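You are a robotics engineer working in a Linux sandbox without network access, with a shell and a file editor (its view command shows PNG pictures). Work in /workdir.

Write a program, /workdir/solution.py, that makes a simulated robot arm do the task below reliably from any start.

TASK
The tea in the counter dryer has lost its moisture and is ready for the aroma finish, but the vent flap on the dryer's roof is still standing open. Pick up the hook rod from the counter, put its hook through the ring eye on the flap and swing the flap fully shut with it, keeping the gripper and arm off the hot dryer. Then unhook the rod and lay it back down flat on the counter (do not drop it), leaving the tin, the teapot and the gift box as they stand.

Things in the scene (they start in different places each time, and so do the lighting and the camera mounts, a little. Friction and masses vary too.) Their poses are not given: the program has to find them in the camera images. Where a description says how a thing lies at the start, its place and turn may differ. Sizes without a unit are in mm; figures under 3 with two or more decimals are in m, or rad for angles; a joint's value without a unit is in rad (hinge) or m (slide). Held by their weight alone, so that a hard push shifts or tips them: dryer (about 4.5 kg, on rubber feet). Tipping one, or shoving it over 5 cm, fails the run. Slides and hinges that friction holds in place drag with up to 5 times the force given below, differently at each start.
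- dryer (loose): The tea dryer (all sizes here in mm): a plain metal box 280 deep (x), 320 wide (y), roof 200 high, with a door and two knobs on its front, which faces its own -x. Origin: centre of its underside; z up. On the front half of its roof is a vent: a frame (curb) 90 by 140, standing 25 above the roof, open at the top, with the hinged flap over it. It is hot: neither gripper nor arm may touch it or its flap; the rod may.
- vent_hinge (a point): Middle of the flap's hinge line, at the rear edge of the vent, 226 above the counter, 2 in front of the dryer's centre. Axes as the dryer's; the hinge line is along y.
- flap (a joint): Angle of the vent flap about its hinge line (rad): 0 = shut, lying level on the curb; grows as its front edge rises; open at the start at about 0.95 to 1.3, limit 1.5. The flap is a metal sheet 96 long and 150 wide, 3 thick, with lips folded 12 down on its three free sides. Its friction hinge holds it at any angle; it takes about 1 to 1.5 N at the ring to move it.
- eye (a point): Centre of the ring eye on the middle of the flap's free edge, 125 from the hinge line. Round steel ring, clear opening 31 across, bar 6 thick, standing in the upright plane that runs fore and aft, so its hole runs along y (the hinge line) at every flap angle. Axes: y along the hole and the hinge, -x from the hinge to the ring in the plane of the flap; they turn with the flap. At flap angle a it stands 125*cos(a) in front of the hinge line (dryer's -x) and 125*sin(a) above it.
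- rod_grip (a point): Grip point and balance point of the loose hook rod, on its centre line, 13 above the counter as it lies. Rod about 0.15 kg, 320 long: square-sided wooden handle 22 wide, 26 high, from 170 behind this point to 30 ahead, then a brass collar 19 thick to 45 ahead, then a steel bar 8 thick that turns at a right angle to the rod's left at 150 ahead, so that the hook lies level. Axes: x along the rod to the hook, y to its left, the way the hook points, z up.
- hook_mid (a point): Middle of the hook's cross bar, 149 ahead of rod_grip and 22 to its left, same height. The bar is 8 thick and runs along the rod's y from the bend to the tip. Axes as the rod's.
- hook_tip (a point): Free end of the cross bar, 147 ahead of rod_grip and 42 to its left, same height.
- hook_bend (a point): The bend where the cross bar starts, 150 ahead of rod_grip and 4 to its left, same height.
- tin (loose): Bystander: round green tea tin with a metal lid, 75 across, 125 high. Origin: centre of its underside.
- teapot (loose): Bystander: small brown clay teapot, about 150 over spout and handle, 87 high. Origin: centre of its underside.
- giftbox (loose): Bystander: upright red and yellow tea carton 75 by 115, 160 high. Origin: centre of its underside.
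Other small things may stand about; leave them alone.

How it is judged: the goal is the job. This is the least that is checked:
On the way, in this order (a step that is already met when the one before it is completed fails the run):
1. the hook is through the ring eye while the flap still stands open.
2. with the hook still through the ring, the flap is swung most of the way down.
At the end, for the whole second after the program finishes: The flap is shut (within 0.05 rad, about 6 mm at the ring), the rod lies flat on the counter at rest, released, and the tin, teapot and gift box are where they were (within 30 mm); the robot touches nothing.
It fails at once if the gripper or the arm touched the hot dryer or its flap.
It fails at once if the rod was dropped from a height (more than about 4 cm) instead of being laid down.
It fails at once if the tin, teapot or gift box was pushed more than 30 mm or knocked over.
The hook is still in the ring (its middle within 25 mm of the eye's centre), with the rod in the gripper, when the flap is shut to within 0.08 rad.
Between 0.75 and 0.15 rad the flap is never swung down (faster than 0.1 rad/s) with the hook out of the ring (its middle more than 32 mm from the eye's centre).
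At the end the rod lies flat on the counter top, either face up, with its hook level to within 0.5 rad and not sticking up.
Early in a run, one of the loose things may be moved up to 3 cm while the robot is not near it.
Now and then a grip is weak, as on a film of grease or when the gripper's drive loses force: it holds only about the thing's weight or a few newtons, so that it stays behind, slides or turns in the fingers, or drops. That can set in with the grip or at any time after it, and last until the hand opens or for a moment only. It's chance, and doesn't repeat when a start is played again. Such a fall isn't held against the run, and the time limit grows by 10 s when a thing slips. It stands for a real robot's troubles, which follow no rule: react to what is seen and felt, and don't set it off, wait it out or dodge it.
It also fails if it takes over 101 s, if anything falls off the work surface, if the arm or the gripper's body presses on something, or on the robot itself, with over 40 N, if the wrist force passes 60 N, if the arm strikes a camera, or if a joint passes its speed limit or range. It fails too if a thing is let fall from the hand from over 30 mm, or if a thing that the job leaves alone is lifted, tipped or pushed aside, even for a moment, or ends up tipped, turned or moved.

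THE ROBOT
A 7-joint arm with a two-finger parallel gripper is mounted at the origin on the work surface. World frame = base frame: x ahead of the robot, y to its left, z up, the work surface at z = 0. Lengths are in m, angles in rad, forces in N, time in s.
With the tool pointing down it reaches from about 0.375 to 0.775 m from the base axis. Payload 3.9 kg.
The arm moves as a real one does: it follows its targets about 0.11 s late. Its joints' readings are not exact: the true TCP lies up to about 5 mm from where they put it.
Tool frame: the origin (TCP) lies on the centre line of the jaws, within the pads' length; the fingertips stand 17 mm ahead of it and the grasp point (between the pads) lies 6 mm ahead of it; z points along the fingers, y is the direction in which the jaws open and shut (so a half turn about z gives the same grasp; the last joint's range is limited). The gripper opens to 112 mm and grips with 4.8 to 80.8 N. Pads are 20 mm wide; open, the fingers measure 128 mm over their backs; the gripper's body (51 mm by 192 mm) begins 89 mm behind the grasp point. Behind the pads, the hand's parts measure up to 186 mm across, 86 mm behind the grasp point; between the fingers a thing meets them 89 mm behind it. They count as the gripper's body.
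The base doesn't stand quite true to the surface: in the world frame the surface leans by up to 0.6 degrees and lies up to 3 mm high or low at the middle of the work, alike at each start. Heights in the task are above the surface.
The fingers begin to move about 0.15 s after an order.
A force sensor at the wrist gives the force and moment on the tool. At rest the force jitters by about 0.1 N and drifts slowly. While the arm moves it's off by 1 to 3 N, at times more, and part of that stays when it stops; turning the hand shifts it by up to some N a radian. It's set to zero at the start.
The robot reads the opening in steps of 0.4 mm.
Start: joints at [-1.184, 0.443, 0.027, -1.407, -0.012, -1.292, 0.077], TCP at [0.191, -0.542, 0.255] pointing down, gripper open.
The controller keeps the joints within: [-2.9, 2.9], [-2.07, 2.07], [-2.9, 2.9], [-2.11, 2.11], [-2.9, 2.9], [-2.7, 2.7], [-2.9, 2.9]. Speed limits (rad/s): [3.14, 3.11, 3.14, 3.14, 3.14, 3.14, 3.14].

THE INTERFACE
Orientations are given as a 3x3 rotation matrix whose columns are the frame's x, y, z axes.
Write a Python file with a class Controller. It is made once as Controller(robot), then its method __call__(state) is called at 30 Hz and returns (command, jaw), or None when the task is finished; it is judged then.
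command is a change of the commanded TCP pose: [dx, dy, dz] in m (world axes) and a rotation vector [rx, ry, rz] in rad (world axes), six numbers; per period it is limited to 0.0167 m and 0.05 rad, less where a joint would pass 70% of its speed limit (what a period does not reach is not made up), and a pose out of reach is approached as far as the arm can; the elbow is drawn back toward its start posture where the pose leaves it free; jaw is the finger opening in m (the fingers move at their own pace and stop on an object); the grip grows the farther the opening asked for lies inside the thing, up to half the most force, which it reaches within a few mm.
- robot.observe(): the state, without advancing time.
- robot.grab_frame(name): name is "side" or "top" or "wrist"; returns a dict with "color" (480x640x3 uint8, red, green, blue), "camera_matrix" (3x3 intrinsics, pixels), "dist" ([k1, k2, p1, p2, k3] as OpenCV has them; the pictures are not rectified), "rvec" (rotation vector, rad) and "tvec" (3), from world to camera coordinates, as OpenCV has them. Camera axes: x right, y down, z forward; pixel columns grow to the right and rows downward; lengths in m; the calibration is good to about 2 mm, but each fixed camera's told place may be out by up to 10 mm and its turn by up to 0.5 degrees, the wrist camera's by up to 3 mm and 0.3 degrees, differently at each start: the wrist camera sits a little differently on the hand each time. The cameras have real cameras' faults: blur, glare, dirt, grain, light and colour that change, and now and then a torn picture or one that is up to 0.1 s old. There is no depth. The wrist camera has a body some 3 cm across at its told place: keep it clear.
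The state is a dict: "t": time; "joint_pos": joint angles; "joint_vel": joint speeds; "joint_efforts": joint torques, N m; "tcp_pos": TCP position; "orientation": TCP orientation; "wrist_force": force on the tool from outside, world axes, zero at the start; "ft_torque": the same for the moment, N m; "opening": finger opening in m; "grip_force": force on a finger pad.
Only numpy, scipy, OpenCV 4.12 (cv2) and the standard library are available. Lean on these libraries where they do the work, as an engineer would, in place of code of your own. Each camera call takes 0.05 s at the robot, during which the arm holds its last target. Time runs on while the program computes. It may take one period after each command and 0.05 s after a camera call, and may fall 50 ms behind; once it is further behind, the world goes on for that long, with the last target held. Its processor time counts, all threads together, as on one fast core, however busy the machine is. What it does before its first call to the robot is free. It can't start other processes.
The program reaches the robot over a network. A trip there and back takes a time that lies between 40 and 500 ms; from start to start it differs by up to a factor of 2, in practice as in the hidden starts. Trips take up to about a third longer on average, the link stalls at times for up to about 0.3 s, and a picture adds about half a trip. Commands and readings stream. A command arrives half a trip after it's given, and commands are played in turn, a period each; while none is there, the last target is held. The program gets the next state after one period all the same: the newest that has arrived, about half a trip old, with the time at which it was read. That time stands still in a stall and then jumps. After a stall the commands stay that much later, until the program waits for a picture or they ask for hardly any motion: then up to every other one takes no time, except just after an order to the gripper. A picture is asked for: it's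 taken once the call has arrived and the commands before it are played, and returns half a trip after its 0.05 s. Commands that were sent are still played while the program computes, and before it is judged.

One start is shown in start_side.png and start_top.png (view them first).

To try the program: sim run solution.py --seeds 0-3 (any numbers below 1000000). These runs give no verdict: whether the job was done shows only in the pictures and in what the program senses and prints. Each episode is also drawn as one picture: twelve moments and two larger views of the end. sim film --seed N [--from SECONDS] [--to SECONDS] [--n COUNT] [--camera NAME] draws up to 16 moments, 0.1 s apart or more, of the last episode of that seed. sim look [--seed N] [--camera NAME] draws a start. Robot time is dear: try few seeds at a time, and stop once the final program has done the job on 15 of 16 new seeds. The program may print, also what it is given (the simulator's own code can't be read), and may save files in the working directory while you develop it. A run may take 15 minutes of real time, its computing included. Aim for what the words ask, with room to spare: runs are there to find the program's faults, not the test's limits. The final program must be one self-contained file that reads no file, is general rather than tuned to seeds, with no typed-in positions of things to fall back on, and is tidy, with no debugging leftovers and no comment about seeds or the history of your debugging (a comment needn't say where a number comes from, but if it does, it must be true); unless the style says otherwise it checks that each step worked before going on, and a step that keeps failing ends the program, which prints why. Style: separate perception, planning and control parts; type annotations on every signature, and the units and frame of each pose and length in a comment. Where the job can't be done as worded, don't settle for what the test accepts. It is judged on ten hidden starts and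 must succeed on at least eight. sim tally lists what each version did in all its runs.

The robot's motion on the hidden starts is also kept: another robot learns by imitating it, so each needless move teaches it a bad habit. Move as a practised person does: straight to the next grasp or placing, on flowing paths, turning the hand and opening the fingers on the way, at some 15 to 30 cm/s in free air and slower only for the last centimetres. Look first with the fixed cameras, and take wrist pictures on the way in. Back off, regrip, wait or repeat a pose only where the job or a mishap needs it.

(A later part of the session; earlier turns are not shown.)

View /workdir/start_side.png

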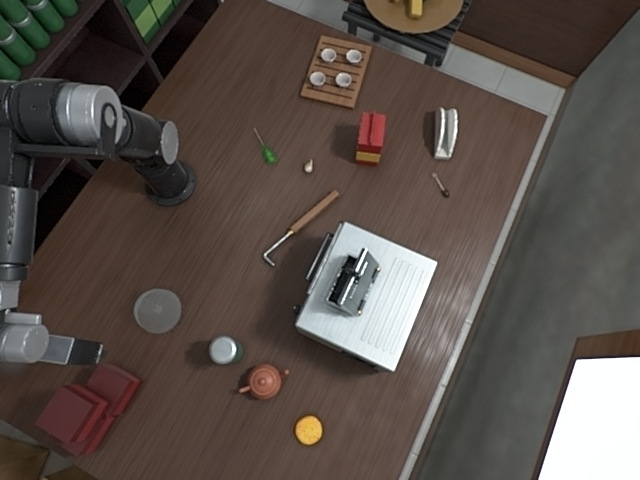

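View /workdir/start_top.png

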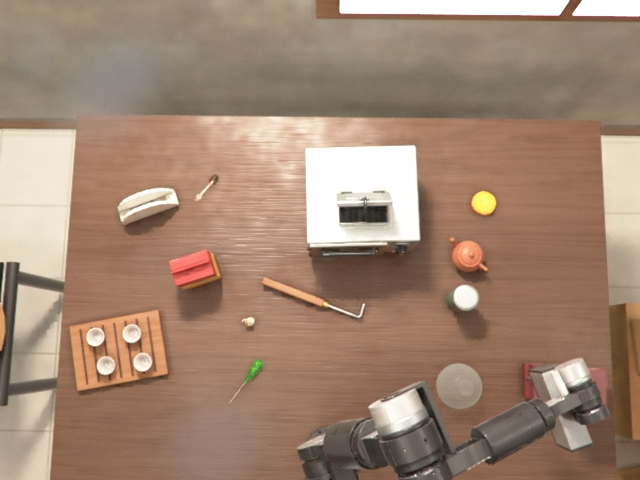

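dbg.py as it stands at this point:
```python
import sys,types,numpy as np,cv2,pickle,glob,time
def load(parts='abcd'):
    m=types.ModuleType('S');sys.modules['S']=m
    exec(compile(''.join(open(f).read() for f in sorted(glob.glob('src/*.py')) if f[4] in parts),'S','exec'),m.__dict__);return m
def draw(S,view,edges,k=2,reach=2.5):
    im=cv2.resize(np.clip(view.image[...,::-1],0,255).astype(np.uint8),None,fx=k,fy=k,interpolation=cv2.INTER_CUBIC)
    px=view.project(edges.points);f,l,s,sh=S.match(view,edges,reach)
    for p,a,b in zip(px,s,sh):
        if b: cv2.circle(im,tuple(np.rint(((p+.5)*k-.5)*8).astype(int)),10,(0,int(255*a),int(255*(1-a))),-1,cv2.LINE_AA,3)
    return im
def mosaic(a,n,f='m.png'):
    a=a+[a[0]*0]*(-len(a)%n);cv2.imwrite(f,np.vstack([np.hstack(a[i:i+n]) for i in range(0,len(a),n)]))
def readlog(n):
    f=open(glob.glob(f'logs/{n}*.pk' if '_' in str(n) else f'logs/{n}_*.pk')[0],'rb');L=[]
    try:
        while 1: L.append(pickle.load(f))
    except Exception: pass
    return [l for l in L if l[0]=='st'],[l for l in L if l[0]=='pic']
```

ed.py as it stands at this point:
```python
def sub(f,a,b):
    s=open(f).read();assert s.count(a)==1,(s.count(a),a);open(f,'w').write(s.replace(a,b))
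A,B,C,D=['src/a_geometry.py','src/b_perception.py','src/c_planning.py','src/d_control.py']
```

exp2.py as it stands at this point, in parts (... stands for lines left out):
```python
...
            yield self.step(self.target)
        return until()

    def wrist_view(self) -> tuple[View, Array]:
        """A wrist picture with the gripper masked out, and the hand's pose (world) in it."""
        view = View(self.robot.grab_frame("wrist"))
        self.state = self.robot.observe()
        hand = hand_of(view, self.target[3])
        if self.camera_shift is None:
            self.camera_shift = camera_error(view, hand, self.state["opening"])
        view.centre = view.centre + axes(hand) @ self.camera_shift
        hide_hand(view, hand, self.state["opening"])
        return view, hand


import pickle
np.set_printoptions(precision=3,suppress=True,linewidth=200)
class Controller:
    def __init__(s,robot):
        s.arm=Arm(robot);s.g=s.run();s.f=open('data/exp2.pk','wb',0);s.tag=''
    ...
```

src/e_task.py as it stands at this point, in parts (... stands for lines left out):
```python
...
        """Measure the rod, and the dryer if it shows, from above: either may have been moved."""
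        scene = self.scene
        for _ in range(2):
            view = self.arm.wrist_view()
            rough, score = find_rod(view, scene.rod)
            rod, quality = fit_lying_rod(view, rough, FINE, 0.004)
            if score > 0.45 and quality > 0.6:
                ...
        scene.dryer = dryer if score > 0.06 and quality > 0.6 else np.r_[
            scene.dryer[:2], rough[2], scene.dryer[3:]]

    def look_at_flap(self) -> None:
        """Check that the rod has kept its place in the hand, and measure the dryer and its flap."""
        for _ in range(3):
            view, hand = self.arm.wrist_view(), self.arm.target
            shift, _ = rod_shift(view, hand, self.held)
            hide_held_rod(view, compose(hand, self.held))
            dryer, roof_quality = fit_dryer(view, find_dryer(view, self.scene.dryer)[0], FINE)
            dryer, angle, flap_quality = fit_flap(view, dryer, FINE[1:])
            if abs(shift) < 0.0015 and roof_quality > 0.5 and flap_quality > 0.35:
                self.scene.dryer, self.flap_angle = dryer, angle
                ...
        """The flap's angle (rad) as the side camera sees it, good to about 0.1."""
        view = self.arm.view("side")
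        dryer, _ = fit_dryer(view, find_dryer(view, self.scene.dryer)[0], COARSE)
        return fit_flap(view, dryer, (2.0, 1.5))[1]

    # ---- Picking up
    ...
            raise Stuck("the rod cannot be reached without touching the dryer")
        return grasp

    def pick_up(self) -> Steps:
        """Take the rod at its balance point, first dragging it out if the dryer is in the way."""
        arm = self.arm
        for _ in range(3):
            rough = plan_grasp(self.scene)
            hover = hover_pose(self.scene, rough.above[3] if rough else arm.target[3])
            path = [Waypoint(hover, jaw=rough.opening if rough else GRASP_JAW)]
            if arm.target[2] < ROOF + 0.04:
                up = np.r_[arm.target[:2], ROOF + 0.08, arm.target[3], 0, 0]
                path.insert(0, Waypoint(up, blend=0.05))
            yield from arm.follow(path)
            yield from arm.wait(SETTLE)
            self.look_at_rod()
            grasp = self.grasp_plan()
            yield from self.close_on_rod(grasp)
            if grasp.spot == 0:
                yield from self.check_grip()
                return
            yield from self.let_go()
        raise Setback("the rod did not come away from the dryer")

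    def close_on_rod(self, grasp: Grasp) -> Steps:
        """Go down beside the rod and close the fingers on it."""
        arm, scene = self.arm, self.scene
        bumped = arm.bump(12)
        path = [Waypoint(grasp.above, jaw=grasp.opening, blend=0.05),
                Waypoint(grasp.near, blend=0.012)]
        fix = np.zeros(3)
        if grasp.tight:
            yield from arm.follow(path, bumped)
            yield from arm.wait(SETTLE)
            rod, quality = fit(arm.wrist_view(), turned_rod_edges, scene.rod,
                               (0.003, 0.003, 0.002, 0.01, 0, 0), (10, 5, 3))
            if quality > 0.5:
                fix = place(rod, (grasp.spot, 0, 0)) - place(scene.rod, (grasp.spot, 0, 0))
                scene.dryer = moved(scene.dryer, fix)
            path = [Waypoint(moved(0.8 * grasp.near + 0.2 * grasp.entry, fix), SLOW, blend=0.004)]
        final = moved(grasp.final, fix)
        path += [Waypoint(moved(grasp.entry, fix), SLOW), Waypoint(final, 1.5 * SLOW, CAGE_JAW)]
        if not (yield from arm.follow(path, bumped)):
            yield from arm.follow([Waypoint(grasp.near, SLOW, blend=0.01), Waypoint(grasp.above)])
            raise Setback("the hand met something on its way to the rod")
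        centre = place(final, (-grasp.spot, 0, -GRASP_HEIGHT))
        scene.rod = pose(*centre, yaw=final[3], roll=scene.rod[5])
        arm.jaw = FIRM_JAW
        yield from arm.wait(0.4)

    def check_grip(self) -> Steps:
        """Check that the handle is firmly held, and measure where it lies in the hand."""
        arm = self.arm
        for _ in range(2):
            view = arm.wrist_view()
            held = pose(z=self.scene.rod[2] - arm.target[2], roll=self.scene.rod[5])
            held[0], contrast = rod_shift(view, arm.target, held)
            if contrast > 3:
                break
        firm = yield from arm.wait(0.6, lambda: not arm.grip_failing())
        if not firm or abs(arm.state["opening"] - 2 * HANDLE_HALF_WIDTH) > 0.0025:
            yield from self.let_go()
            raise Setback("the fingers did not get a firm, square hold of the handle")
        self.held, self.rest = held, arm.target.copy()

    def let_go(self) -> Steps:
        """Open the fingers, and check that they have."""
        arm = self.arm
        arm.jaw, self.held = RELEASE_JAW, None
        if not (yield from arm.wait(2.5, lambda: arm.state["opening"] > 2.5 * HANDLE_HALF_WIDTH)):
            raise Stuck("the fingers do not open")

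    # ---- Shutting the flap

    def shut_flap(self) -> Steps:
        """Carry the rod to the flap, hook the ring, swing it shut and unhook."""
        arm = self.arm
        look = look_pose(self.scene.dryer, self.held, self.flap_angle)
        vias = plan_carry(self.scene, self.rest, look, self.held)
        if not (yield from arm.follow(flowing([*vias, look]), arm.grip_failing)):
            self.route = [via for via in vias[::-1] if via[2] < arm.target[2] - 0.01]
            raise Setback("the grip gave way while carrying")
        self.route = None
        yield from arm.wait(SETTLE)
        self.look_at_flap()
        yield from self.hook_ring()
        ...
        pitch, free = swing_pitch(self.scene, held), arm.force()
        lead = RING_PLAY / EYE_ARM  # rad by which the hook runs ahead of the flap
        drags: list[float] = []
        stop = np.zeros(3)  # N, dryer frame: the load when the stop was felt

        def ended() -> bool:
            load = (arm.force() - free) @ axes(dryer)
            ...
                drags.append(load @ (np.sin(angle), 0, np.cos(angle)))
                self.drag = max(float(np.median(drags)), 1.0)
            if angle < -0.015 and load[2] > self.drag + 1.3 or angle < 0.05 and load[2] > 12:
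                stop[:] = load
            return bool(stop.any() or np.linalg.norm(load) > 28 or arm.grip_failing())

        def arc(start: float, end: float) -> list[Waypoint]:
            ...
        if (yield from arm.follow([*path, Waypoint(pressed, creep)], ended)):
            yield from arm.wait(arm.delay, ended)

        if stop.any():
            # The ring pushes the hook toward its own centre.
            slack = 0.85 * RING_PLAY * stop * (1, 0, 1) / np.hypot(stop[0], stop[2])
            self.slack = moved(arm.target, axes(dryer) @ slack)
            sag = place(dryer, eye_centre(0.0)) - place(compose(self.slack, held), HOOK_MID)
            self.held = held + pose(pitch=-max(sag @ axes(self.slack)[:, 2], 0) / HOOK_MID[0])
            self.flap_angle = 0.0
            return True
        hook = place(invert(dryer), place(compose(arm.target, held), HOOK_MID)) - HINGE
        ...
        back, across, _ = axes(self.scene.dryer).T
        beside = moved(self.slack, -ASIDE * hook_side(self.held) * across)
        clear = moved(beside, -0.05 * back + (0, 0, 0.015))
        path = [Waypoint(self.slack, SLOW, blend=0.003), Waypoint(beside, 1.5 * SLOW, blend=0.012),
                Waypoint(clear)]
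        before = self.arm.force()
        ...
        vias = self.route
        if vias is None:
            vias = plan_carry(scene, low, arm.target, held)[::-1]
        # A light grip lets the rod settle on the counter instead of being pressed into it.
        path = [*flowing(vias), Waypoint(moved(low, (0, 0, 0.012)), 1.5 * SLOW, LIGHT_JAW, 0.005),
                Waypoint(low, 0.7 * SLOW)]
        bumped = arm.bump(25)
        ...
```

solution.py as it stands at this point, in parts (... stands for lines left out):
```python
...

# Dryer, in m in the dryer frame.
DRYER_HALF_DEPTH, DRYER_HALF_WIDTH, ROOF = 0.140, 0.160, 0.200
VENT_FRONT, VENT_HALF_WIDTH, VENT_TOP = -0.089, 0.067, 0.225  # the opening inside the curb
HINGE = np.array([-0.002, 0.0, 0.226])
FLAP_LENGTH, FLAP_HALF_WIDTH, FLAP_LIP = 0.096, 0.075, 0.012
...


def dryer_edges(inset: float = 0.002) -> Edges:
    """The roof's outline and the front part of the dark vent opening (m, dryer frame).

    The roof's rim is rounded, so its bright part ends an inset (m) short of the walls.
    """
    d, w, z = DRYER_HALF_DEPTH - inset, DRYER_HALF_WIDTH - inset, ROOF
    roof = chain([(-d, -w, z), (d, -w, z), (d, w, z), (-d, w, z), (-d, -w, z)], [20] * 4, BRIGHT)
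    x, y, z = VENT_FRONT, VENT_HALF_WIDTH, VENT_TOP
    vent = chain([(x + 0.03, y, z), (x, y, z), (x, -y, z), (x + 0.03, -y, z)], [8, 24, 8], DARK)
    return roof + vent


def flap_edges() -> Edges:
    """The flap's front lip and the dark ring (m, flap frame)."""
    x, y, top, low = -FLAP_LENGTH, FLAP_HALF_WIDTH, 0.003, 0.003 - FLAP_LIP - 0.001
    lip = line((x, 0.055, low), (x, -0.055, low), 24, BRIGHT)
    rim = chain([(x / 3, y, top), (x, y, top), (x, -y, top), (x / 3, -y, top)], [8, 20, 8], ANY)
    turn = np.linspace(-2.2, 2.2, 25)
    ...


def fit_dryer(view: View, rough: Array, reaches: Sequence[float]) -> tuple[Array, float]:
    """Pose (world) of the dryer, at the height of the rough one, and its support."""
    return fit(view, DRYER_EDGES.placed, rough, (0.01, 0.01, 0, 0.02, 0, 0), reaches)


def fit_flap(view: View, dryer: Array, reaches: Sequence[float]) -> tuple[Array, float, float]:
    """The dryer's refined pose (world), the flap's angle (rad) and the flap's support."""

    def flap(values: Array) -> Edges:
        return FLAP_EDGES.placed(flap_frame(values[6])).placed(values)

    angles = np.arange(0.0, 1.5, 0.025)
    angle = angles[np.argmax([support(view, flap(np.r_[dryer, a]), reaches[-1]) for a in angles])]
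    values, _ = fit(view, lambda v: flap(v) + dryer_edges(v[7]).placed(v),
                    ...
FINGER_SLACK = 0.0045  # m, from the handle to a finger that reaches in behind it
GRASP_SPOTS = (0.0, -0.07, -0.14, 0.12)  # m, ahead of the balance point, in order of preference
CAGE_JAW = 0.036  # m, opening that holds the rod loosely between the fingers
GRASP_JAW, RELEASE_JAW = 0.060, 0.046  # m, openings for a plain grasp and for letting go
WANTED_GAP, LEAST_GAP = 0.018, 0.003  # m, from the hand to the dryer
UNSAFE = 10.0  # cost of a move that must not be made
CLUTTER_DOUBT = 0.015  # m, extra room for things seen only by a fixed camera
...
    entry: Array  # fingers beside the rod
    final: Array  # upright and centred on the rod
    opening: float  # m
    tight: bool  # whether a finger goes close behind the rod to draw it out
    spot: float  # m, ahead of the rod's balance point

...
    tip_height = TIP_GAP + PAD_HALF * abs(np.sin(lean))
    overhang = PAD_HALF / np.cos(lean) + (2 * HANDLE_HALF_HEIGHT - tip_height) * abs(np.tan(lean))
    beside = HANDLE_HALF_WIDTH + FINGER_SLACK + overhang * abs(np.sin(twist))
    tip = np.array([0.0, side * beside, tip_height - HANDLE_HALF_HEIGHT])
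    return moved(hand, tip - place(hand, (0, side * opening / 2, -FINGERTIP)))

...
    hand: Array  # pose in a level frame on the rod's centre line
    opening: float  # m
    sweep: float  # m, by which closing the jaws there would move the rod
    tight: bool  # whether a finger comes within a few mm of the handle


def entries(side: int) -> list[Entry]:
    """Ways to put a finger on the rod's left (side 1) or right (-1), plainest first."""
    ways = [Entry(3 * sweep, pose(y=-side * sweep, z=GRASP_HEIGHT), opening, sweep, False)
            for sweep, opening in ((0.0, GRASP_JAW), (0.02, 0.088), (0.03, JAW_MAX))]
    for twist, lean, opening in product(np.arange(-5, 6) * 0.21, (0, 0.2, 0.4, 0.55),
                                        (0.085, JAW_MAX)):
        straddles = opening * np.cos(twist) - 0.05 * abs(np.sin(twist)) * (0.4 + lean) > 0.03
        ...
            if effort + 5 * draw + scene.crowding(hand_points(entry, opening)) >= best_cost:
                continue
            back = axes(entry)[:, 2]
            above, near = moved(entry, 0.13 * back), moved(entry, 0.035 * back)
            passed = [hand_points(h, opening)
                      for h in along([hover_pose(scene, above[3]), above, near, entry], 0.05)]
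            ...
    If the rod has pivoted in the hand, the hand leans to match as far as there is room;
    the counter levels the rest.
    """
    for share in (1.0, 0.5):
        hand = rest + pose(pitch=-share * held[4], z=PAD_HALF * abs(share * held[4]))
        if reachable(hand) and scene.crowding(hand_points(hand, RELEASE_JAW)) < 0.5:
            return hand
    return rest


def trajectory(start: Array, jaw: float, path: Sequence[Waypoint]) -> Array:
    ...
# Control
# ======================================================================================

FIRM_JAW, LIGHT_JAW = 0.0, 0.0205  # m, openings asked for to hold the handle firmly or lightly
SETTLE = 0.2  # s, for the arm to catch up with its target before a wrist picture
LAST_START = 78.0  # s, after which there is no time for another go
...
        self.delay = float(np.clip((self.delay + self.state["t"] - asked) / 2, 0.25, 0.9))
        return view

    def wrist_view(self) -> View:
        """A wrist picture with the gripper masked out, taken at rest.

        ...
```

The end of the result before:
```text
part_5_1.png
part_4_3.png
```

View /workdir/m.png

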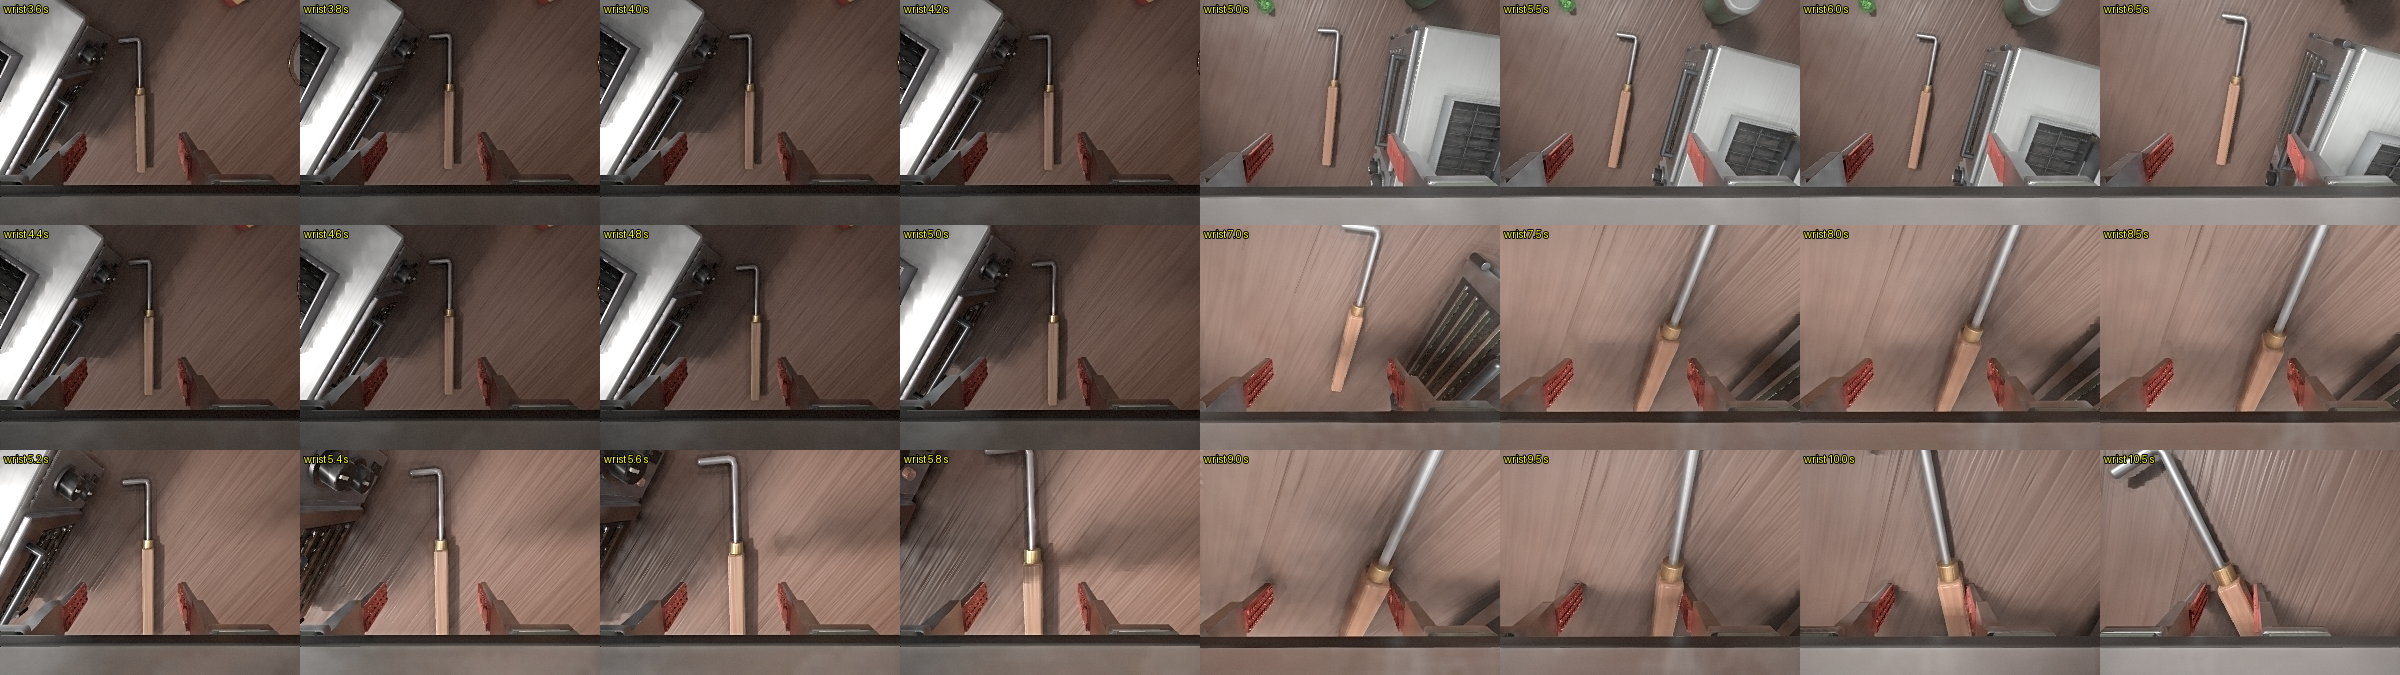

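```bash
cd /workdir; cat > t4.py <<'E'
from dbg import *
S=load('abc');np.set_printoptions(precision=4,suppress=True,linewidth=200)
def wv(p,cs):
    v=S.View(p[2]);h=S.hand_of(v,0);v.centre+=S.axes(h)@cs;S.hide_hand(v,h,p[3]['opening']);return v,h
out=[]
st,pics=readlog(2);cs=[.0014,-.0024,-.0022]
v,h=wv(pics[1],cs);R=S.pose(.4685,.099,.0111,1.8523);D=S.pose(.7085,.1599,-.0019,.2632)
out.append(draw(S,v,S.turned_rod_edges(R)+S.DRYER_EDGES.placed(D),1.5))
v,h=wv(pics[2],cs);out.append(draw(S,v,S.turned_rod_edges(R),1.5));print(S.find_rod(v,R))
st,pics=readlog(1);cs=[.0024,0,-.0003]
v,h=wv(pics[1],cs);out.append(draw(S,v,S.DRYER_EDGES.placed(S.pose(.7413,0,-.0019,-.2198)),1.5))
v,h=wv(pics[3],cs);D=S.pose(.7546,-.0058,-.0019,-.2518);S.hide_held_rod(v,S.compose(h,S.pose(z=-.009)))
out.append(draw(S,v,S.FLAP_EDGES.placed(S.flap_frame(1.102)).placed(D),4)[:720,200:1160])
print(np.array([S.support(v,S.FLAP_EDGES.placed(S.flap_frame(a)).placed(D),2.5) for a in np.arange(0,1.5,.025)]).round(2))
mosaic(out,2)
E
python3 t4.py
```

View /workdir/m.png

```text
(array([ 0.462 ,  0.1095,  0.0111,  1.8823, -0.    ,  0.    ]), 0.7475638389587402)
[0.18 0.2  0.25 0.24 0.25 0.25 0.25 0.25 0.25 0.24 0.31 0.3  0.3  0.51 0.45 0.32 0.32 0.3  0.1  0.1  0.12 0.13 0.12 0.13 0.12 0.12 0.11 0.12 0.13 0.13 0.17 0.16 0.15 0.22 0.21 0.21 0.2  0.26 0.35
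 0.35 0.24 0.26 0.21 0.44 0.5  0.41 0.28 0.29 0.29 0.3  0.35 0.32 0.34 0.25 0.21 0.26 0.31 0.18 0.06 0.04]
```

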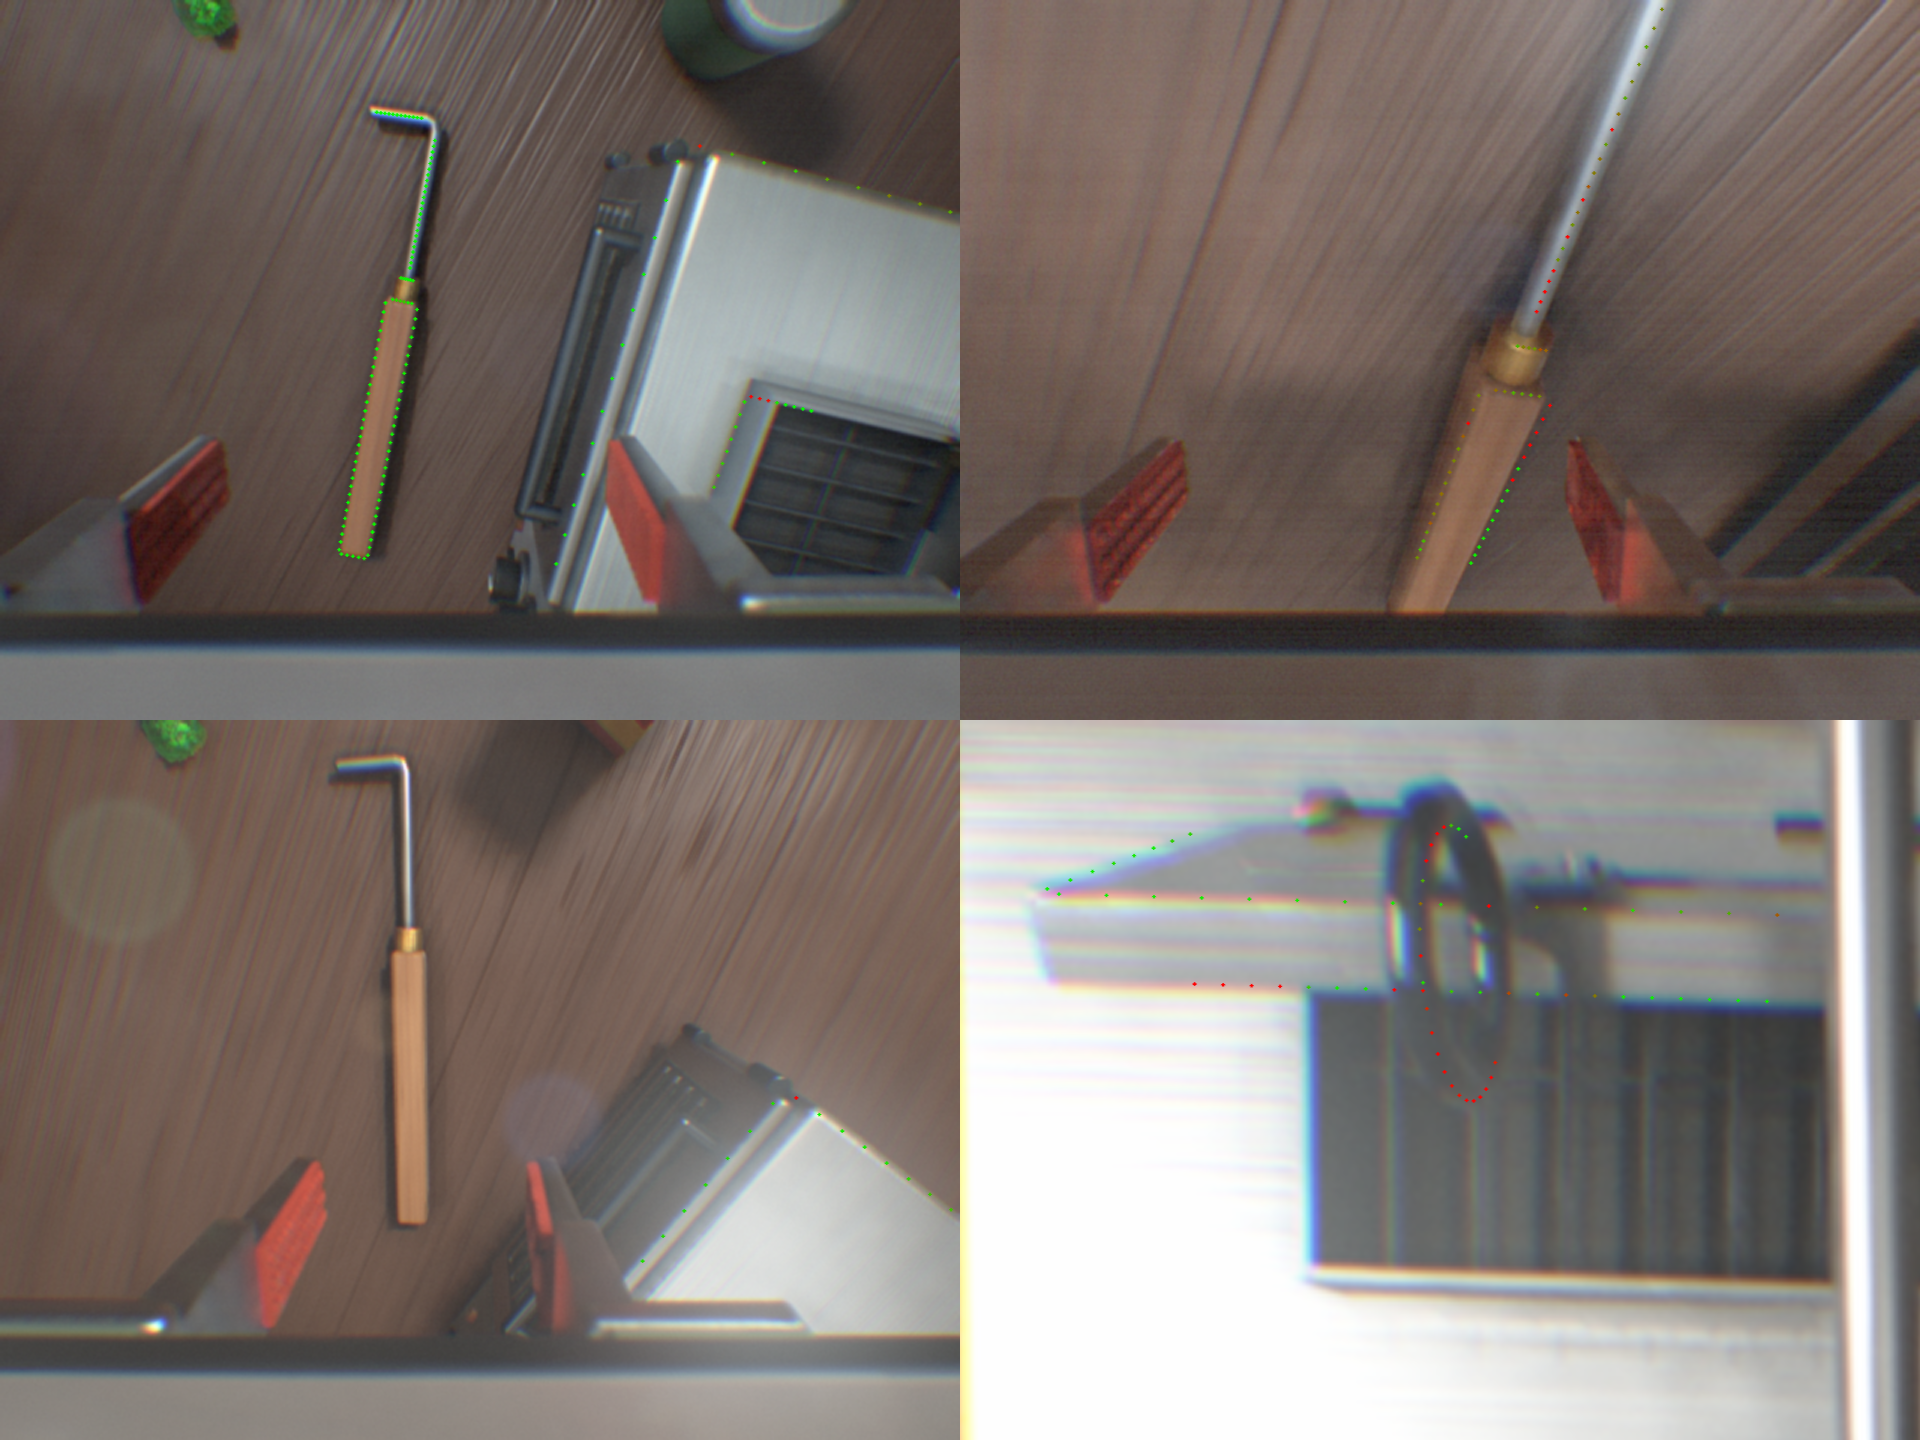

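```bash
cd /workdir; cat > t5.py <<'E'
from dbg import *
S=load('abc');np.set_printoptions(precision=4,suppress=True,linewidth=200)
def wv(p,cs):
    v=S.View(p[2]);h=S.hand_of(v,0);v.centre+=S.axes(h)@cs;S.hide_hand(v,h,p[3]['opening']);S.hide_held_rod(v,S.compose(h,S.pose(z=-.009)));return v,h
out=[]
t=np.linspace(-2.6,2.6,41)
def ring(R,dz=0): return S.chain(np.c_[-.125-R*np.cos(t),0*t,R*np.sin(t)],[1]*40,S.DARK,.003)
for n,i,cs,D,a in [(3,3,[.0003,-.0004,-.0019],S.pose(.7548,.0305,-.0008,.0435),1.28),(2,4,[.0014,-.0024,-.0022],S.pose(.722,.1644,-.004,.2676),1.13),(1,3,[.0024,0,-.0003],S.pose(.7542,-.0055,-.0021,-.2527),1.14),(0,3,[.0023,0,-.0003],S.pose(.7544,-.0056,-.0022,-.2532),1.14)]:
    v,h=wv(readlog(n)[1][i],cs)
    m=lambda x:ring(x[1]).placed(S.flap_frame(x[0])).placed(S.compose(D,S.pose(y=x[2])))
    x,q=S.fit(v,m,np.array([a,.0185,0]),(.05,.002,.003),(7,4,2.5));print(n,x,q)
    F=S.compose(D,S.flap_frame(x[0]))
    l=lambda z:S.line((-.096,.03,z[0]),(-.096,-.05,z[0]),24,S.BRIGHT).placed(F);r=lambda z:S.line((-.096,.07,z[0]),(-.096,-.05,z[0]),24,S.ANY).placed(F)
    z1=S.fit(v,l,np.array([-.013]),(.01,),(7,4,2));z2=S.fit(v,r,np.array([0.]),(.01,),(5,3,2));print(z1,z2)
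    c=v.project(S.place(F,(-.11,0,0)));c=(c*5).astype(int)
    out.append(draw(S,v,m(x)+l(z1[0])+r(z2[0]),5)[max(c[1]-300,0):max(c[1]-300,0)+600,c[0]-600:c[0]+350])
mosaic(out,2)
E
python3 t5.py
```

View /workdir/m.png

```text
3 [1.2886 0.0182 0.0001] 0.6772195748315463
(array([-0.0125]), 0.860789665110625) (array([0.0015]), 0.8945171584549041)
2 [1.1299 0.0186 0.0003] 0.3005300496884916
(array([-0.0135]), 0.9055829632226934) (array([-0.0002]), 0.8678338983909408)
1 [1.129  0.0185 0.0011] 0.3824251731097813
(array([-0.0125]), 0.7499544894937156) (array([0.0004]), 0.7552441880970487)
0 [1.128  0.0181 0.0011] 0.4754769834599317
(array([-0.0125]), 0.7505479231479116) (array([0.0004]), 0.761842634369664)
```

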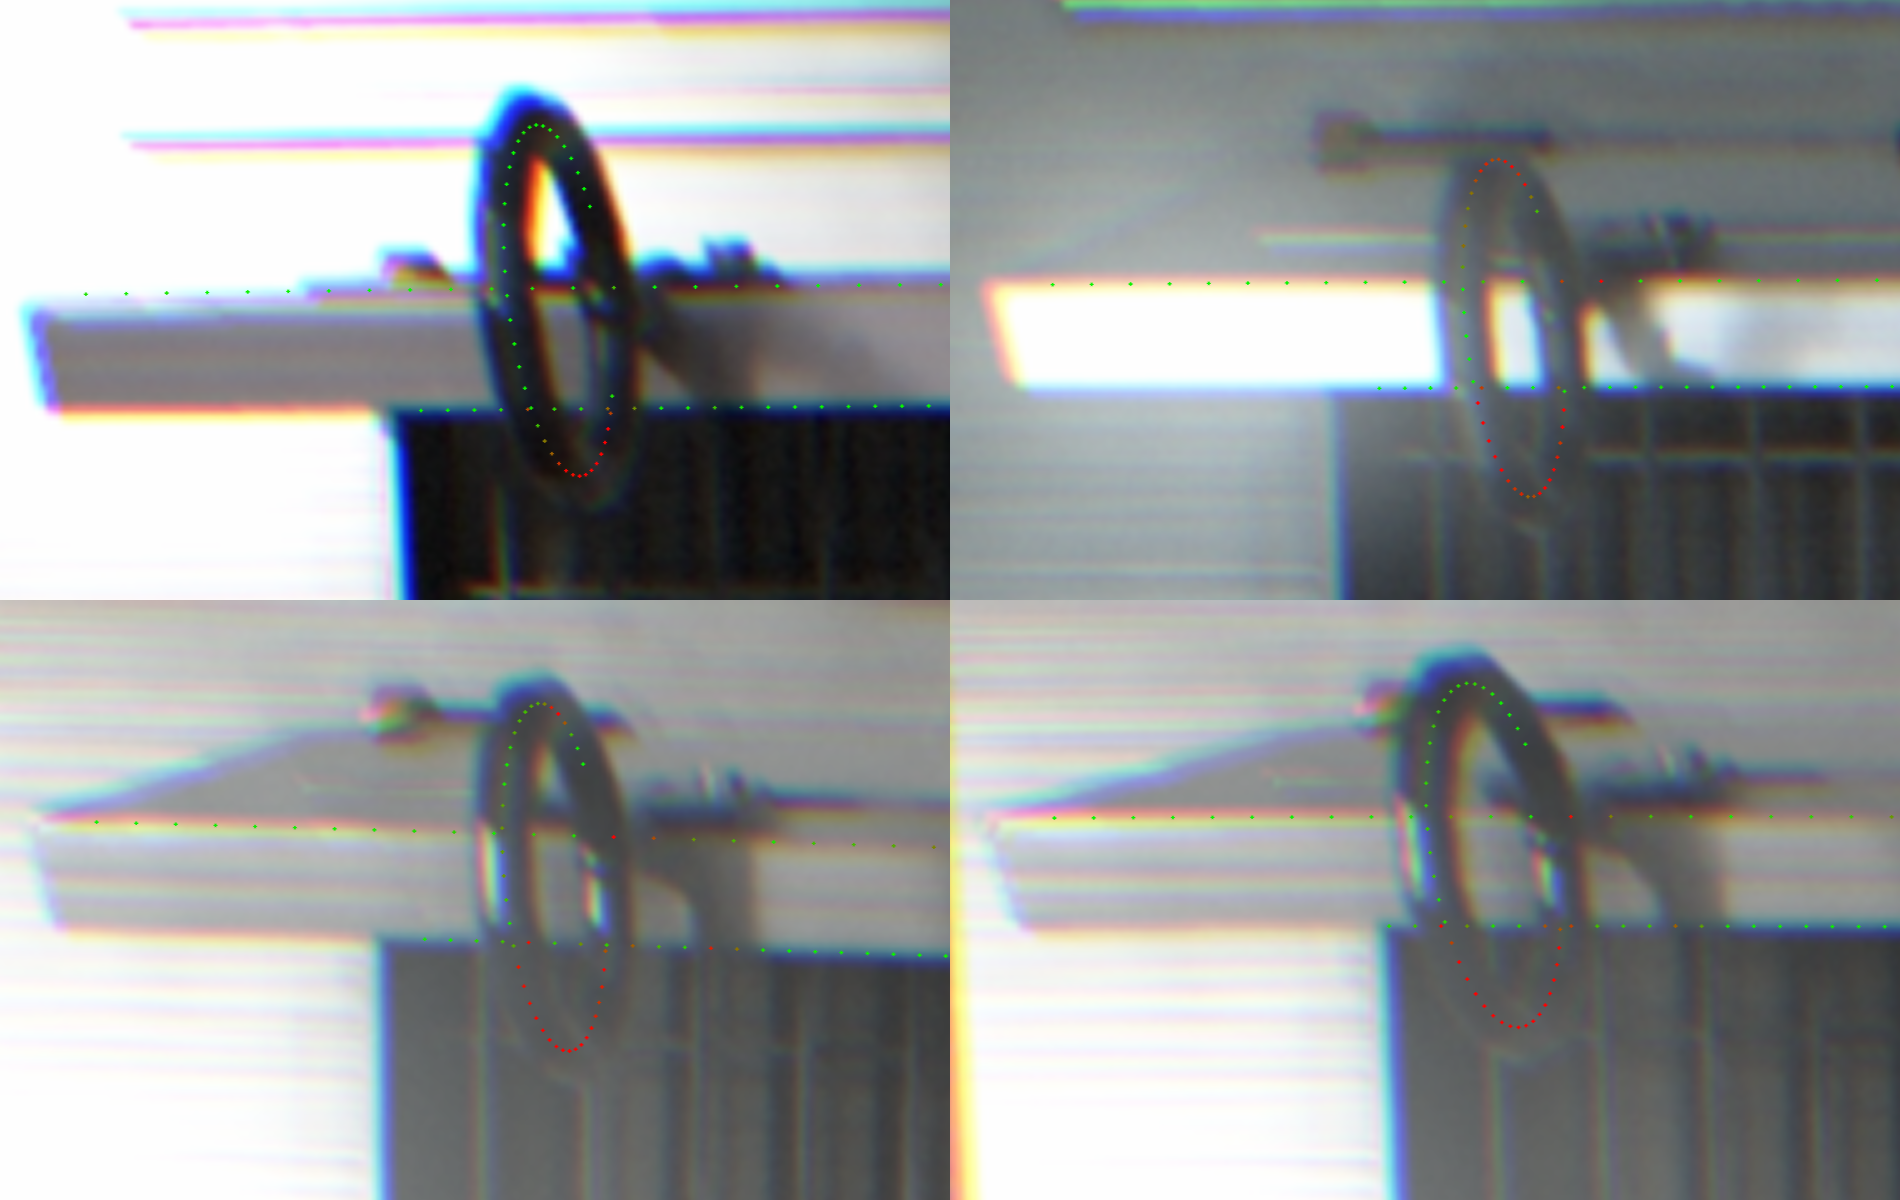

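```bash
cd /workdir; python3 - <<'E'
from ed import *
E_='src/e_task.py'
# perception
sub(B,'''    x, y, top, low = -FLAP_LENGTH, FLAP_HALF_WIDTH, 0.003, 0.003 - FLAP_LIP - 0.001
    lip = line((x, 0.055, low), (x, -0.055, low), 24, BRIGHT)''','''    x, y, top, low = -FLAP_LENGTH, FLAP_HALF_WIDTH, 0.0005, -FLAP_LIP - 0.0008
    lip = line((x, 0.04, low), (x, -0.04, low), 30, BRIGHT)''')
sub(B,'''    """The roof's outline and the front part of the dark vent opening (m, dryer frame).
''','''    """The roof's outline, the door's top and the front of the dark vent (m, dryer frame).
''')
sub(B,'''    return roof + vent
''','''    return roof + vent + line((DOOR_FACE, 0.14, DOOR_TOP), (DOOR_FACE, -0.06, DOOR_TOP), 16, BRIGHT)
''')
sub(A,"VENT_FRONT, VENT_HALF","DOOR_FACE, DOOR_TOP = -0.150, 0.188\nVENT_FRONT, VENT_HALF")
sub(B,'''    """Pose (world) of the dryer, at the height of the rough one, and its support."""
    return fit(view, DRYER_EDGES.placed, rough, (0.01, 0.01, 0, 0.02, 0, 0), reaches)
''','''    """Pose (world) of the dryer, at the height of the rough one, and its support.

    The rough pose may have taken the door's top for the roof's edge, so it is also tried set back.
    """
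    starts = (compose(rough, pose(x=back)) for back in (0.0, 0.007, 0.014))
    return max((fit(view, DRYER_EDGES.placed, start, (0.005, 0.01, 0, 0.02, 0, 0), reaches)
                for start in starts), key=lambda result: result[1])
''')
sub(B,'''def fit_flap(view: View, dryer: Array, reaches: Sequence[float]) -> tuple[Array, float, float]:
    """The dryer's refined pose (world), the flap's angle (rad) and the flap's support."""
''','''def fit_flap(view: View, dryer: Array, span: tuple[float, float],
             reaches: Sequence[float]) -> tuple[Array, float, float]:
    """The dryer's refined pose (world), the flap's angle (rad) within a span, and its support."""
''')
sub(B,"angles = np.arange(0.0, 1.5, 0.025)","angles = np.arange(max(span[0], 0.0), min(span[1], 1.5), 0.015)")
# planning
sub(C,'''    tip = np.array([0.0, side * beside,''','''    # A twisted pad meets the handle with one edge; that edge is put at the grasp spot.
    ahead = side * np.sign(twist) * (overhang * np.cos(twist) - 0.4 * PAD_HALF)
    tip = np.array([ahead, side * beside,''')
sub(C,"GRASP_JAW, RELEASE_JAW = 0.060, 0.046  # m, openings for a plain grasp and for letting go","""GRASP_JAW = 0.088  # m, opening that takes in a rod moved by 3 cm since it was last seen
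RELEASE_JAW = 0.046  # m, opening for letting go""")
sub(C,'''    ways = [Entry(3 * sweep, pose(y=-side * sweep, z=GRASP_HEIGHT), opening, sweep, False)
            for sweep, opening in ((0.0, GRASP_JAW), (0.02, 0.088), (0.03, JAW_MAX))]
''','''    ways = [Entry(0.0, pose(z=GRASP_HEIGHT), GRASP_JAW, 0.0, False),
            Entry(0.1, pose(y=-side * 0.01, z=GRASP_HEIGHT), JAW_MAX, 0.01, False)]
    ways += [Entry(0.2 + 2 * sweep, pose(y=-side * sweep, z=GRASP_HEIGHT), opening, sweep, True)
             for sweep, opening in ((0.0, 0.05), (0.02, 0.08), (0.03, 0.1))]
''')
sub(C,"    tight: bool  # whether a finger comes within a few mm of the handle","    tight: bool  # whether a finger comes so near the handle that it needs a close look first")
sub(C,"    tight: bool  # whether a finger goes close behind the rod to draw it out","    tight: bool  # whether a finger comes so near the handle that it needs a close look first")
sub(C,"moved(entry, 0.035 * back)","moved(entry, 0.04 * back)")
sub(C,'''    for share in (1.0, 0.5):
        hand = rest + pose(pitch=-share * held[4], z=PAD_HALF * abs(share * held[4]))
        if reachable(hand) and scene.crowding(hand_points(hand, RELEASE_JAW)) < 0.5:
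            return hand
    return rest
''','''    for lean in (-held[4], -held[4] / 2, 0.0):
        hand = rest + pose(pitch=lean, z=RELEASE_GAP + PAD_HALF * abs(lean))
        if reachable(hand) and scene.crowding(hand_points(hand, RELEASE_JAW)) < 0.5:
            break
    return hand
''')
sub(C,"WANTED_GAP, LEAST","RELEASE_GAP = 0.003  # m, left under the rod, as a firm grip would press it hard into the counter\nWANTED_GAP, LEAST")
# control
sub(D,"FIRM_JAW, LIGHT_JAW = 0.0, 0.0205  # m, openings asked for to hold the handle firmly or lightly","FIRM_JAW = 0.0  # m, opening asked for to grip with the most force")
s=open(D).read();a=s.index("    def wrist_view")
open(D,'w').write(s[:a]+'''    def wrist_view(self) -> tuple[View, Array]:
        """A wrist picture, taken at rest, with the gripper masked out; and the hand's pose (world)."""
        view = self.view("wrist")
        hand = hand_of(view, self.target[3])
        if np.linalg.norm(hand[:3] - self.target[:3]) > 0.008:  # a joint limit held the arm back
            self.target = hand.copy()
        if self.camera_shift is None and self.state["opening"] > RELEASE_JAW:
            self.camera_shift = camera_error(view, hand, self.state["opening"])
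        if self.camera_shift is not None:
            view.centre = view.centre + axes(hand) @ self.camera_shift
        hide_hand(view, hand, self.state["opening"])
        return view, hand


''')
sub(E_,'''            view = self.arm.wrist_view()
            rough, score = find_rod(view, scene.rod)''','''            view, _ = self.arm.wrist_view()
            rough, score = find_rod(view, scene.rod)''')
sub(E_,"view, hand = self.arm.wrist_view(), self.arm.target","view, hand = self.arm.wrist_view()")
sub(E_,"fit_flap(view, dryer, FINE[1:])","fit_flap(view, dryer, span, FINE[1:])")
sub(E_,'''        for _ in range(3):
            view, hand''','''        span = (self.flap_angle - 0.28, self.flap_angle + 0.28)
        for _ in range(3):
            view, hand''')
sub(E_,"fit_flap(view, dryer, (2.0, 1.5))","fit_flap(view, dryer, (0.0, 1.5), (2.0, 1.5))")
sub(E_,'''    def look_at_flap(''','''    def look_closely(self, spot: float) -> Array:
        """Measure the rod from just above it. Returns how far (m, world) it lies from where it
        was thought to, at a spot (m) ahead of its balance point."""
        known = self.scene.rod
        for _ in range(2):
            view, _ = self.arm.wrist_view()
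            starts = (known, np.r_[find_rod(view, known)[0][:4], known[4:]])
            fits = [fit(view, turned_rod_edges, start, (0.004, 0.004, 0.002, 0.02, 0, 0),
                        (14, 7, 3)) for start in starts]
            rod, quality = fits[fits[1][1] > fits[0][1] + 0.03]
            if quality > 0.5:
                self.scene.rod = rod
                return place(rod, (spot, 0, 0)) - place(known, (spot, 0, 0))
        return np.zeros(3)

    def look_at_flap(''')
s=open(E_).read();a=s.index("    def pick_up");b=s.index("    def let_go")
s=s[:a]+'''    def pick_up(self) -> Steps:
        """Take the rod at its balance point, first dragging it out if the dryer is in the way."""
        arm = self.arm
        for _ in range(3):
            rough = plan_grasp(self.scene)
            hover = hover_pose(self.scene, rough.above[3] if rough else arm.target[3])
            path = [Waypoint(hover, jaw=max(rough.opening if rough else 0, GRASP_JAW))]
            if arm.target[2] < ROOF + 0.04:
                up = moved(arm.target, (ROOF + 0.06 - arm.target[2]) * axes(arm.target)[:, 2])
                path[:0] = [Waypoint(up, blend=0.05)]
            yield from arm.follow(path)
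            yield from arm.wait(SETTLE)
            self.look_at_rod()
            grasp = yield from self.approach()
            yield from self.close_on_rod(grasp)
            if grasp.spot == 0 and (yield from self.check_grip()):
                return
            yield from self.let_go()
        raise Setback("the rod could not be taken at its balance point")

    def approach(self) -> Steps:
        """Plan a grasp. For a tight one, go down to just above the rod and correct it from there.

        Returns the grasp.
        """
        arm, scene = self.arm, self.scene
        for _ in range(3):
            grasp = self.grasp_plan()
            if not grasp.tight:
                return grasp
            yield from arm.follow([*self.way_down(grasp), Waypoint(grasp.near, jaw=grasp.opening)])
            yield from arm.wait(SETTLE)
            error = self.look_closely(grasp.spot)
            if np.linalg.norm(error) < 0.007:  # the camera's error, so the dryer shares it
                scene.dryer = moved(scene.dryer, error)
                return replace(grasp, near=moved(0.85 * grasp.near + 0.15 * grasp.entry, error),
                               entry=moved(grasp.entry, error), final=moved(grasp.final, error))
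        raise Setback("the rod is never where it was last seen")

    def way_down(self, grasp: Grasp) -> list[Waypoint]:
        """Waypoints before a grasp's near pose: none if the hand is low and has a clear way."""
        if self.arm.target[2] < grasp.above[2]:
            points = [hand_points(h, JAW_MAX) for h in along([self.arm.target, grasp.near], 0.02)]
            if self.scene.crowding(np.vstack(points)) < UNSAFE:
                return []
        return [Waypoint(grasp.above, jaw=grasp.opening, blend=0.05)]

    def close_on_rod(self, grasp: Grasp) -> Steps:
        """Go down beside the rod and close the fingers on it."""
        arm, scene = self.arm, self.scene
        path = [] if grasp.tight else self.way_down(grasp)
        path += [Waypoint(grasp.near, SLOW if grasp.tight else FAST, grasp.opening, 0.012),
                 Waypoint(grasp.entry, SLOW if grasp.tight else 1.5 * SLOW),
                 Waypoint(grasp.final, 1.5 * SLOW, CAGE_JAW)]
        if not (yield from arm.follow(path, arm.bump(14))):
            yield from arm.follow([Waypoint(grasp.near, SLOW, grasp.opening)])
            raise Setback("the hand met something on its way to the rod")
        x, y, _ = place(grasp.final, (-grasp.spot, 0, 0))
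        scene.rod = pose(x, y, scene.rod[2], grasp.final[3], roll=scene.rod[5])
        arm.jaw = FIRM_JAW
        yield from arm.wait(0.45)

    def check_grip(self) -> Steps:
        """Measure where the rod lies in the hand. Returns whether it is held firmly, squarely
        and near its balance point."""
        arm = self.arm
        for _ in range(2):
            view, hand = arm.wrist_view()
            held = pose(z=self.scene.rod[2] - hand[2], roll=self.scene.rod[5])
            held[0], contrast = rod_shift(view, hand, held)
            if contrast > 3:
                break
        firm = yield from arm.wait(0.6, lambda: not arm.grip_failing())
        square = abs(arm.state["opening"] - 2 * HANDLE_HALF_WIDTH) < 0.0025
        if firm and square and abs(held[0]) < 0.02:
            self.held, self.rest = held, hand
            return True
        print(f"Poor grip at {arm.state['t']:.1f} s: taking hold again.")
        return False

'''+s[b:]
open(E_,'w').write(s)
sub(E_,'''        stop = np.zeros(3)  # N, dryer frame: the load when the stop was felt
''','''        stop: list[Array] = []  # the load (N, dryer frame) and hand pose (world) at the stop
''')
sub(E_,'''                stop[:] = load
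            return bool(stop.any() or''','''                stop[:] = stop or (load, arm.measured())
            return bool(stop or''')
sub(E_,'''        if stop.any():
            # The ring pushes the hook toward its own centre.
            slack = 0.85 * RING_PLAY * stop * (1, 0, 1) / np.hypot(stop[0], stop[2])
            self.slack = moved(arm.target, axes(dryer) @ slack)
''','''        if stop:
            # The ring pushes the hook toward its own centre.
            load, hand = stop
            inward = axes(dryer) @ (load * (1, 0, 1)) / np.hypot(load[0], load[2])
            self.slack = np.r_[hand[:3] + 0.9 * RING_PLAY * inward, arm.target[3:]]
''')
sub(E_,"[Waypoint(self.slack, SLOW, blend=0.003), Waypoint(beside","[Waypoint(self.slack, SLOW), Waypoint(beside")
sub(E_,'''        # A light grip lets the rod settle on the counter instead of being pressed into it.
''','')
sub(E_,"1.5 * SLOW, LIGHT_JAW, 0.005)","2 * SLOW, blend=0.005)")
s=open('devtail.py').read()+'''
_run=Task.run
def _verify(self):
    yield from _run(self)
    if not _os.path.exists('VERIFY'): return
    a=self.arm;Dr=self.scene.dryer;up=a.target.copy();up[2]=.3;up[4:]=0
    for i,y in enumerate((-.11,.075)):
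        p=compose(Dr,pose(-.18,y,.30));yield from a.follow(([] if i else [Waypoint(up,blend=.05)])+[Waypoint(p,jaw=.1)]);yield from a.wait(.4)
        v,h=a.wrist_view();d,_=fit_dryer(v,Dr,FINE);fit_flap(v,d,(0,.4),FINE[1:])
Task.run=_verify
_sw=Task.swing
def _swing(self):
    r=yield from _sw(self);print('  swing',r,'drag %.1f delay %.2f t %.1f'%(self.drag,self.arm.delay,self.arm.state['t']));return r
_swing.__code__=_swing.__code__.replace(co_name='_');Task.swing=_swing
_lc=Task.look_closely
def _l(self,spot):
    r=_lc(self,spot);print('  close look',r);return r
Task.look_closely=_l
'''
open('devtail.py','w').write(s)
E
cat > t6.py <<'E'
from dbg import *
S=load('abc');np.set_printoptions(precision=4,suppress=True,linewidth=200)
def wv(p,cs):
    v=S.View(p[2]);h=S.hand_of(v,0);v.centre+=S.axes(h)@cs;S.hide_hand(v,h,p[3]['opening']);return v,h
for n,cs,T,D,i in [(2,[.0014,-.0024,-.0022],S.pose(.7095,.1821,-.002,.2732),S.pose(.7225,.1641,-.002,.2697),4),(1,[.0024,0,-.0003],S.pose(.7543,-.0282,-.002,-.245),S.pose(.7546,-.0058,-.002,-.2518),3),(3,[.0003,-.0004,-.0019],S.pose(.7528,.0224,0,.0484),S.pose(.7554,.0299,0,.0407),3)]:
    pics=readlog(n)[1];v,h=wv(pics[1],cs);t=time.time();print(S.fit_dryer(v,S.find_dryer(v,T)[0],S.FINE),D[:4],time.time()-t)
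    v,h=wv(pics[i],cs);S.hide_held_rod(v,S.compose(h,S.pose(z=-.009)));t=time.time();d,q=S.fit_dryer(v,S.find_dryer(v,T)[0],S.FINE);print('  ',q,S.fit_flap(v,d,(.84,1.4),S.FINE[1:]),time.time()-t)
    print('  ',(100*np.array([S.support(v,S.FLAP_EDGES.placed(S.flap_frame(a)).placed(d),2.5) for a in np.arange(.84,1.4,.015)])).astype(int))
    v=S.View(pics[-1][2]);t=time.time();d,_=S.fit_dryer(v,S.find_dryer(v,D)[0],S.COARSE);print('   side',S.fit_flap(v,d,(0,1.5),(2,1.5))[1:],time.time()-t)
E
python3 t6.py; python3 t2.py | awk '{n[$3 $4~/T/]++} /NONE/ || / gap 0.00/ {print} / T gap/{t++} END{print t}' | cut -c1-100
```

```text
(array([ 0.7224,  0.1636, -0.002 ,  0.2641,  0.    ,  0.    ]), 0.9111819690962133) [ 0.7225  0.1641 -0.002   0.2697] 0.059715986251831055
   0.9038792385219727 (array([ 0.7223,  0.164 , -0.0028,  0.2644,  0.    ,  0.    ]), 1.1179389007645608, 0.632780498414064) 0.10333442687988281
   [17 23 23 19 21 19 16 32 32 40 44 28 27 15 17 24 26 61 65 64 32 27 25 27 24 15 13 15 14 23 25 18 19 17 13  7  8 10]
   side (0.030802808163879525, 0.6618246930497214) 0.11591410636901855
(array([ 0.7584, -0.0034, -0.002 , -0.2173,  0.    ,  0.    ]), 0.83681389493879) [ 0.7546 -0.0058 -0.002  -0.2518] 0.04979395866394043
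   0.9663840124310228 (array([ 0.7544, -0.0056, -0.0023, -0.2536,  0.    ,  0.    ]), 1.1294483527616985, 0.5837792586028319) 0.09604406356811523
   [18 17 17 19 18 16 16 18 28 32 30 26 21 25 25 23 23 36 52 58 56 31 29 25 28 24 26 31 28 32 35 37 36 31 21 16 25 34]
   side (-0.0010875528734186901, 0.598803567547111) 0.11937475204467773
(array([0.7568, 0.0287, 0.    , 0.0285, 0.    , 0.    ]), 0.9686623306020146) [0.7554 0.0299 0.     0.0407] 0.048371076583862305
   0.9535581243482603 (array([ 0.7551,  0.0305, -0.0006,  0.0422,  0.    ,  0.    ]), 1.2902811585225178, 0.7783016153133919) 0.09773850440979004
   [15 18 21 20 18 17 15 14 12 11 15 23 24 22 13 14 16 16 20 33 35 33 24 23 29 29 38 41 67 72 74 53 30 20 16 13 28 30]
   side (0.06723870028039027, 0.8167258128522155) 0.12105178833007812
21 sp 0.0 T gap 0.007 tw -0.42 ln 0.55 dr -0.11 p -0.35  | rod 0.011 0.025 hand 0.040 0.039 z 0.18 r
41 sp 0.0 T gap 0.007 tw -0.42 ln -0.55 dr 0.07 p -0.35  | rod 0.017 0.084 hand 0.022 0.150 z 0.24 r
51 sp 0.0 T gap 0.008 tw 0.63 ln -0.20 dr -0.09 p -0.20  | rod 0.032 0.028 hand 0.021 0.077 z 0.18 r
56 sp 0.0 T gap 0.007 tw -0.21 ln -0.40 dr 0.08 p -0.40  | rod 0.026 0.149 hand 0.020 0.064 z 0.32 r
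35
```

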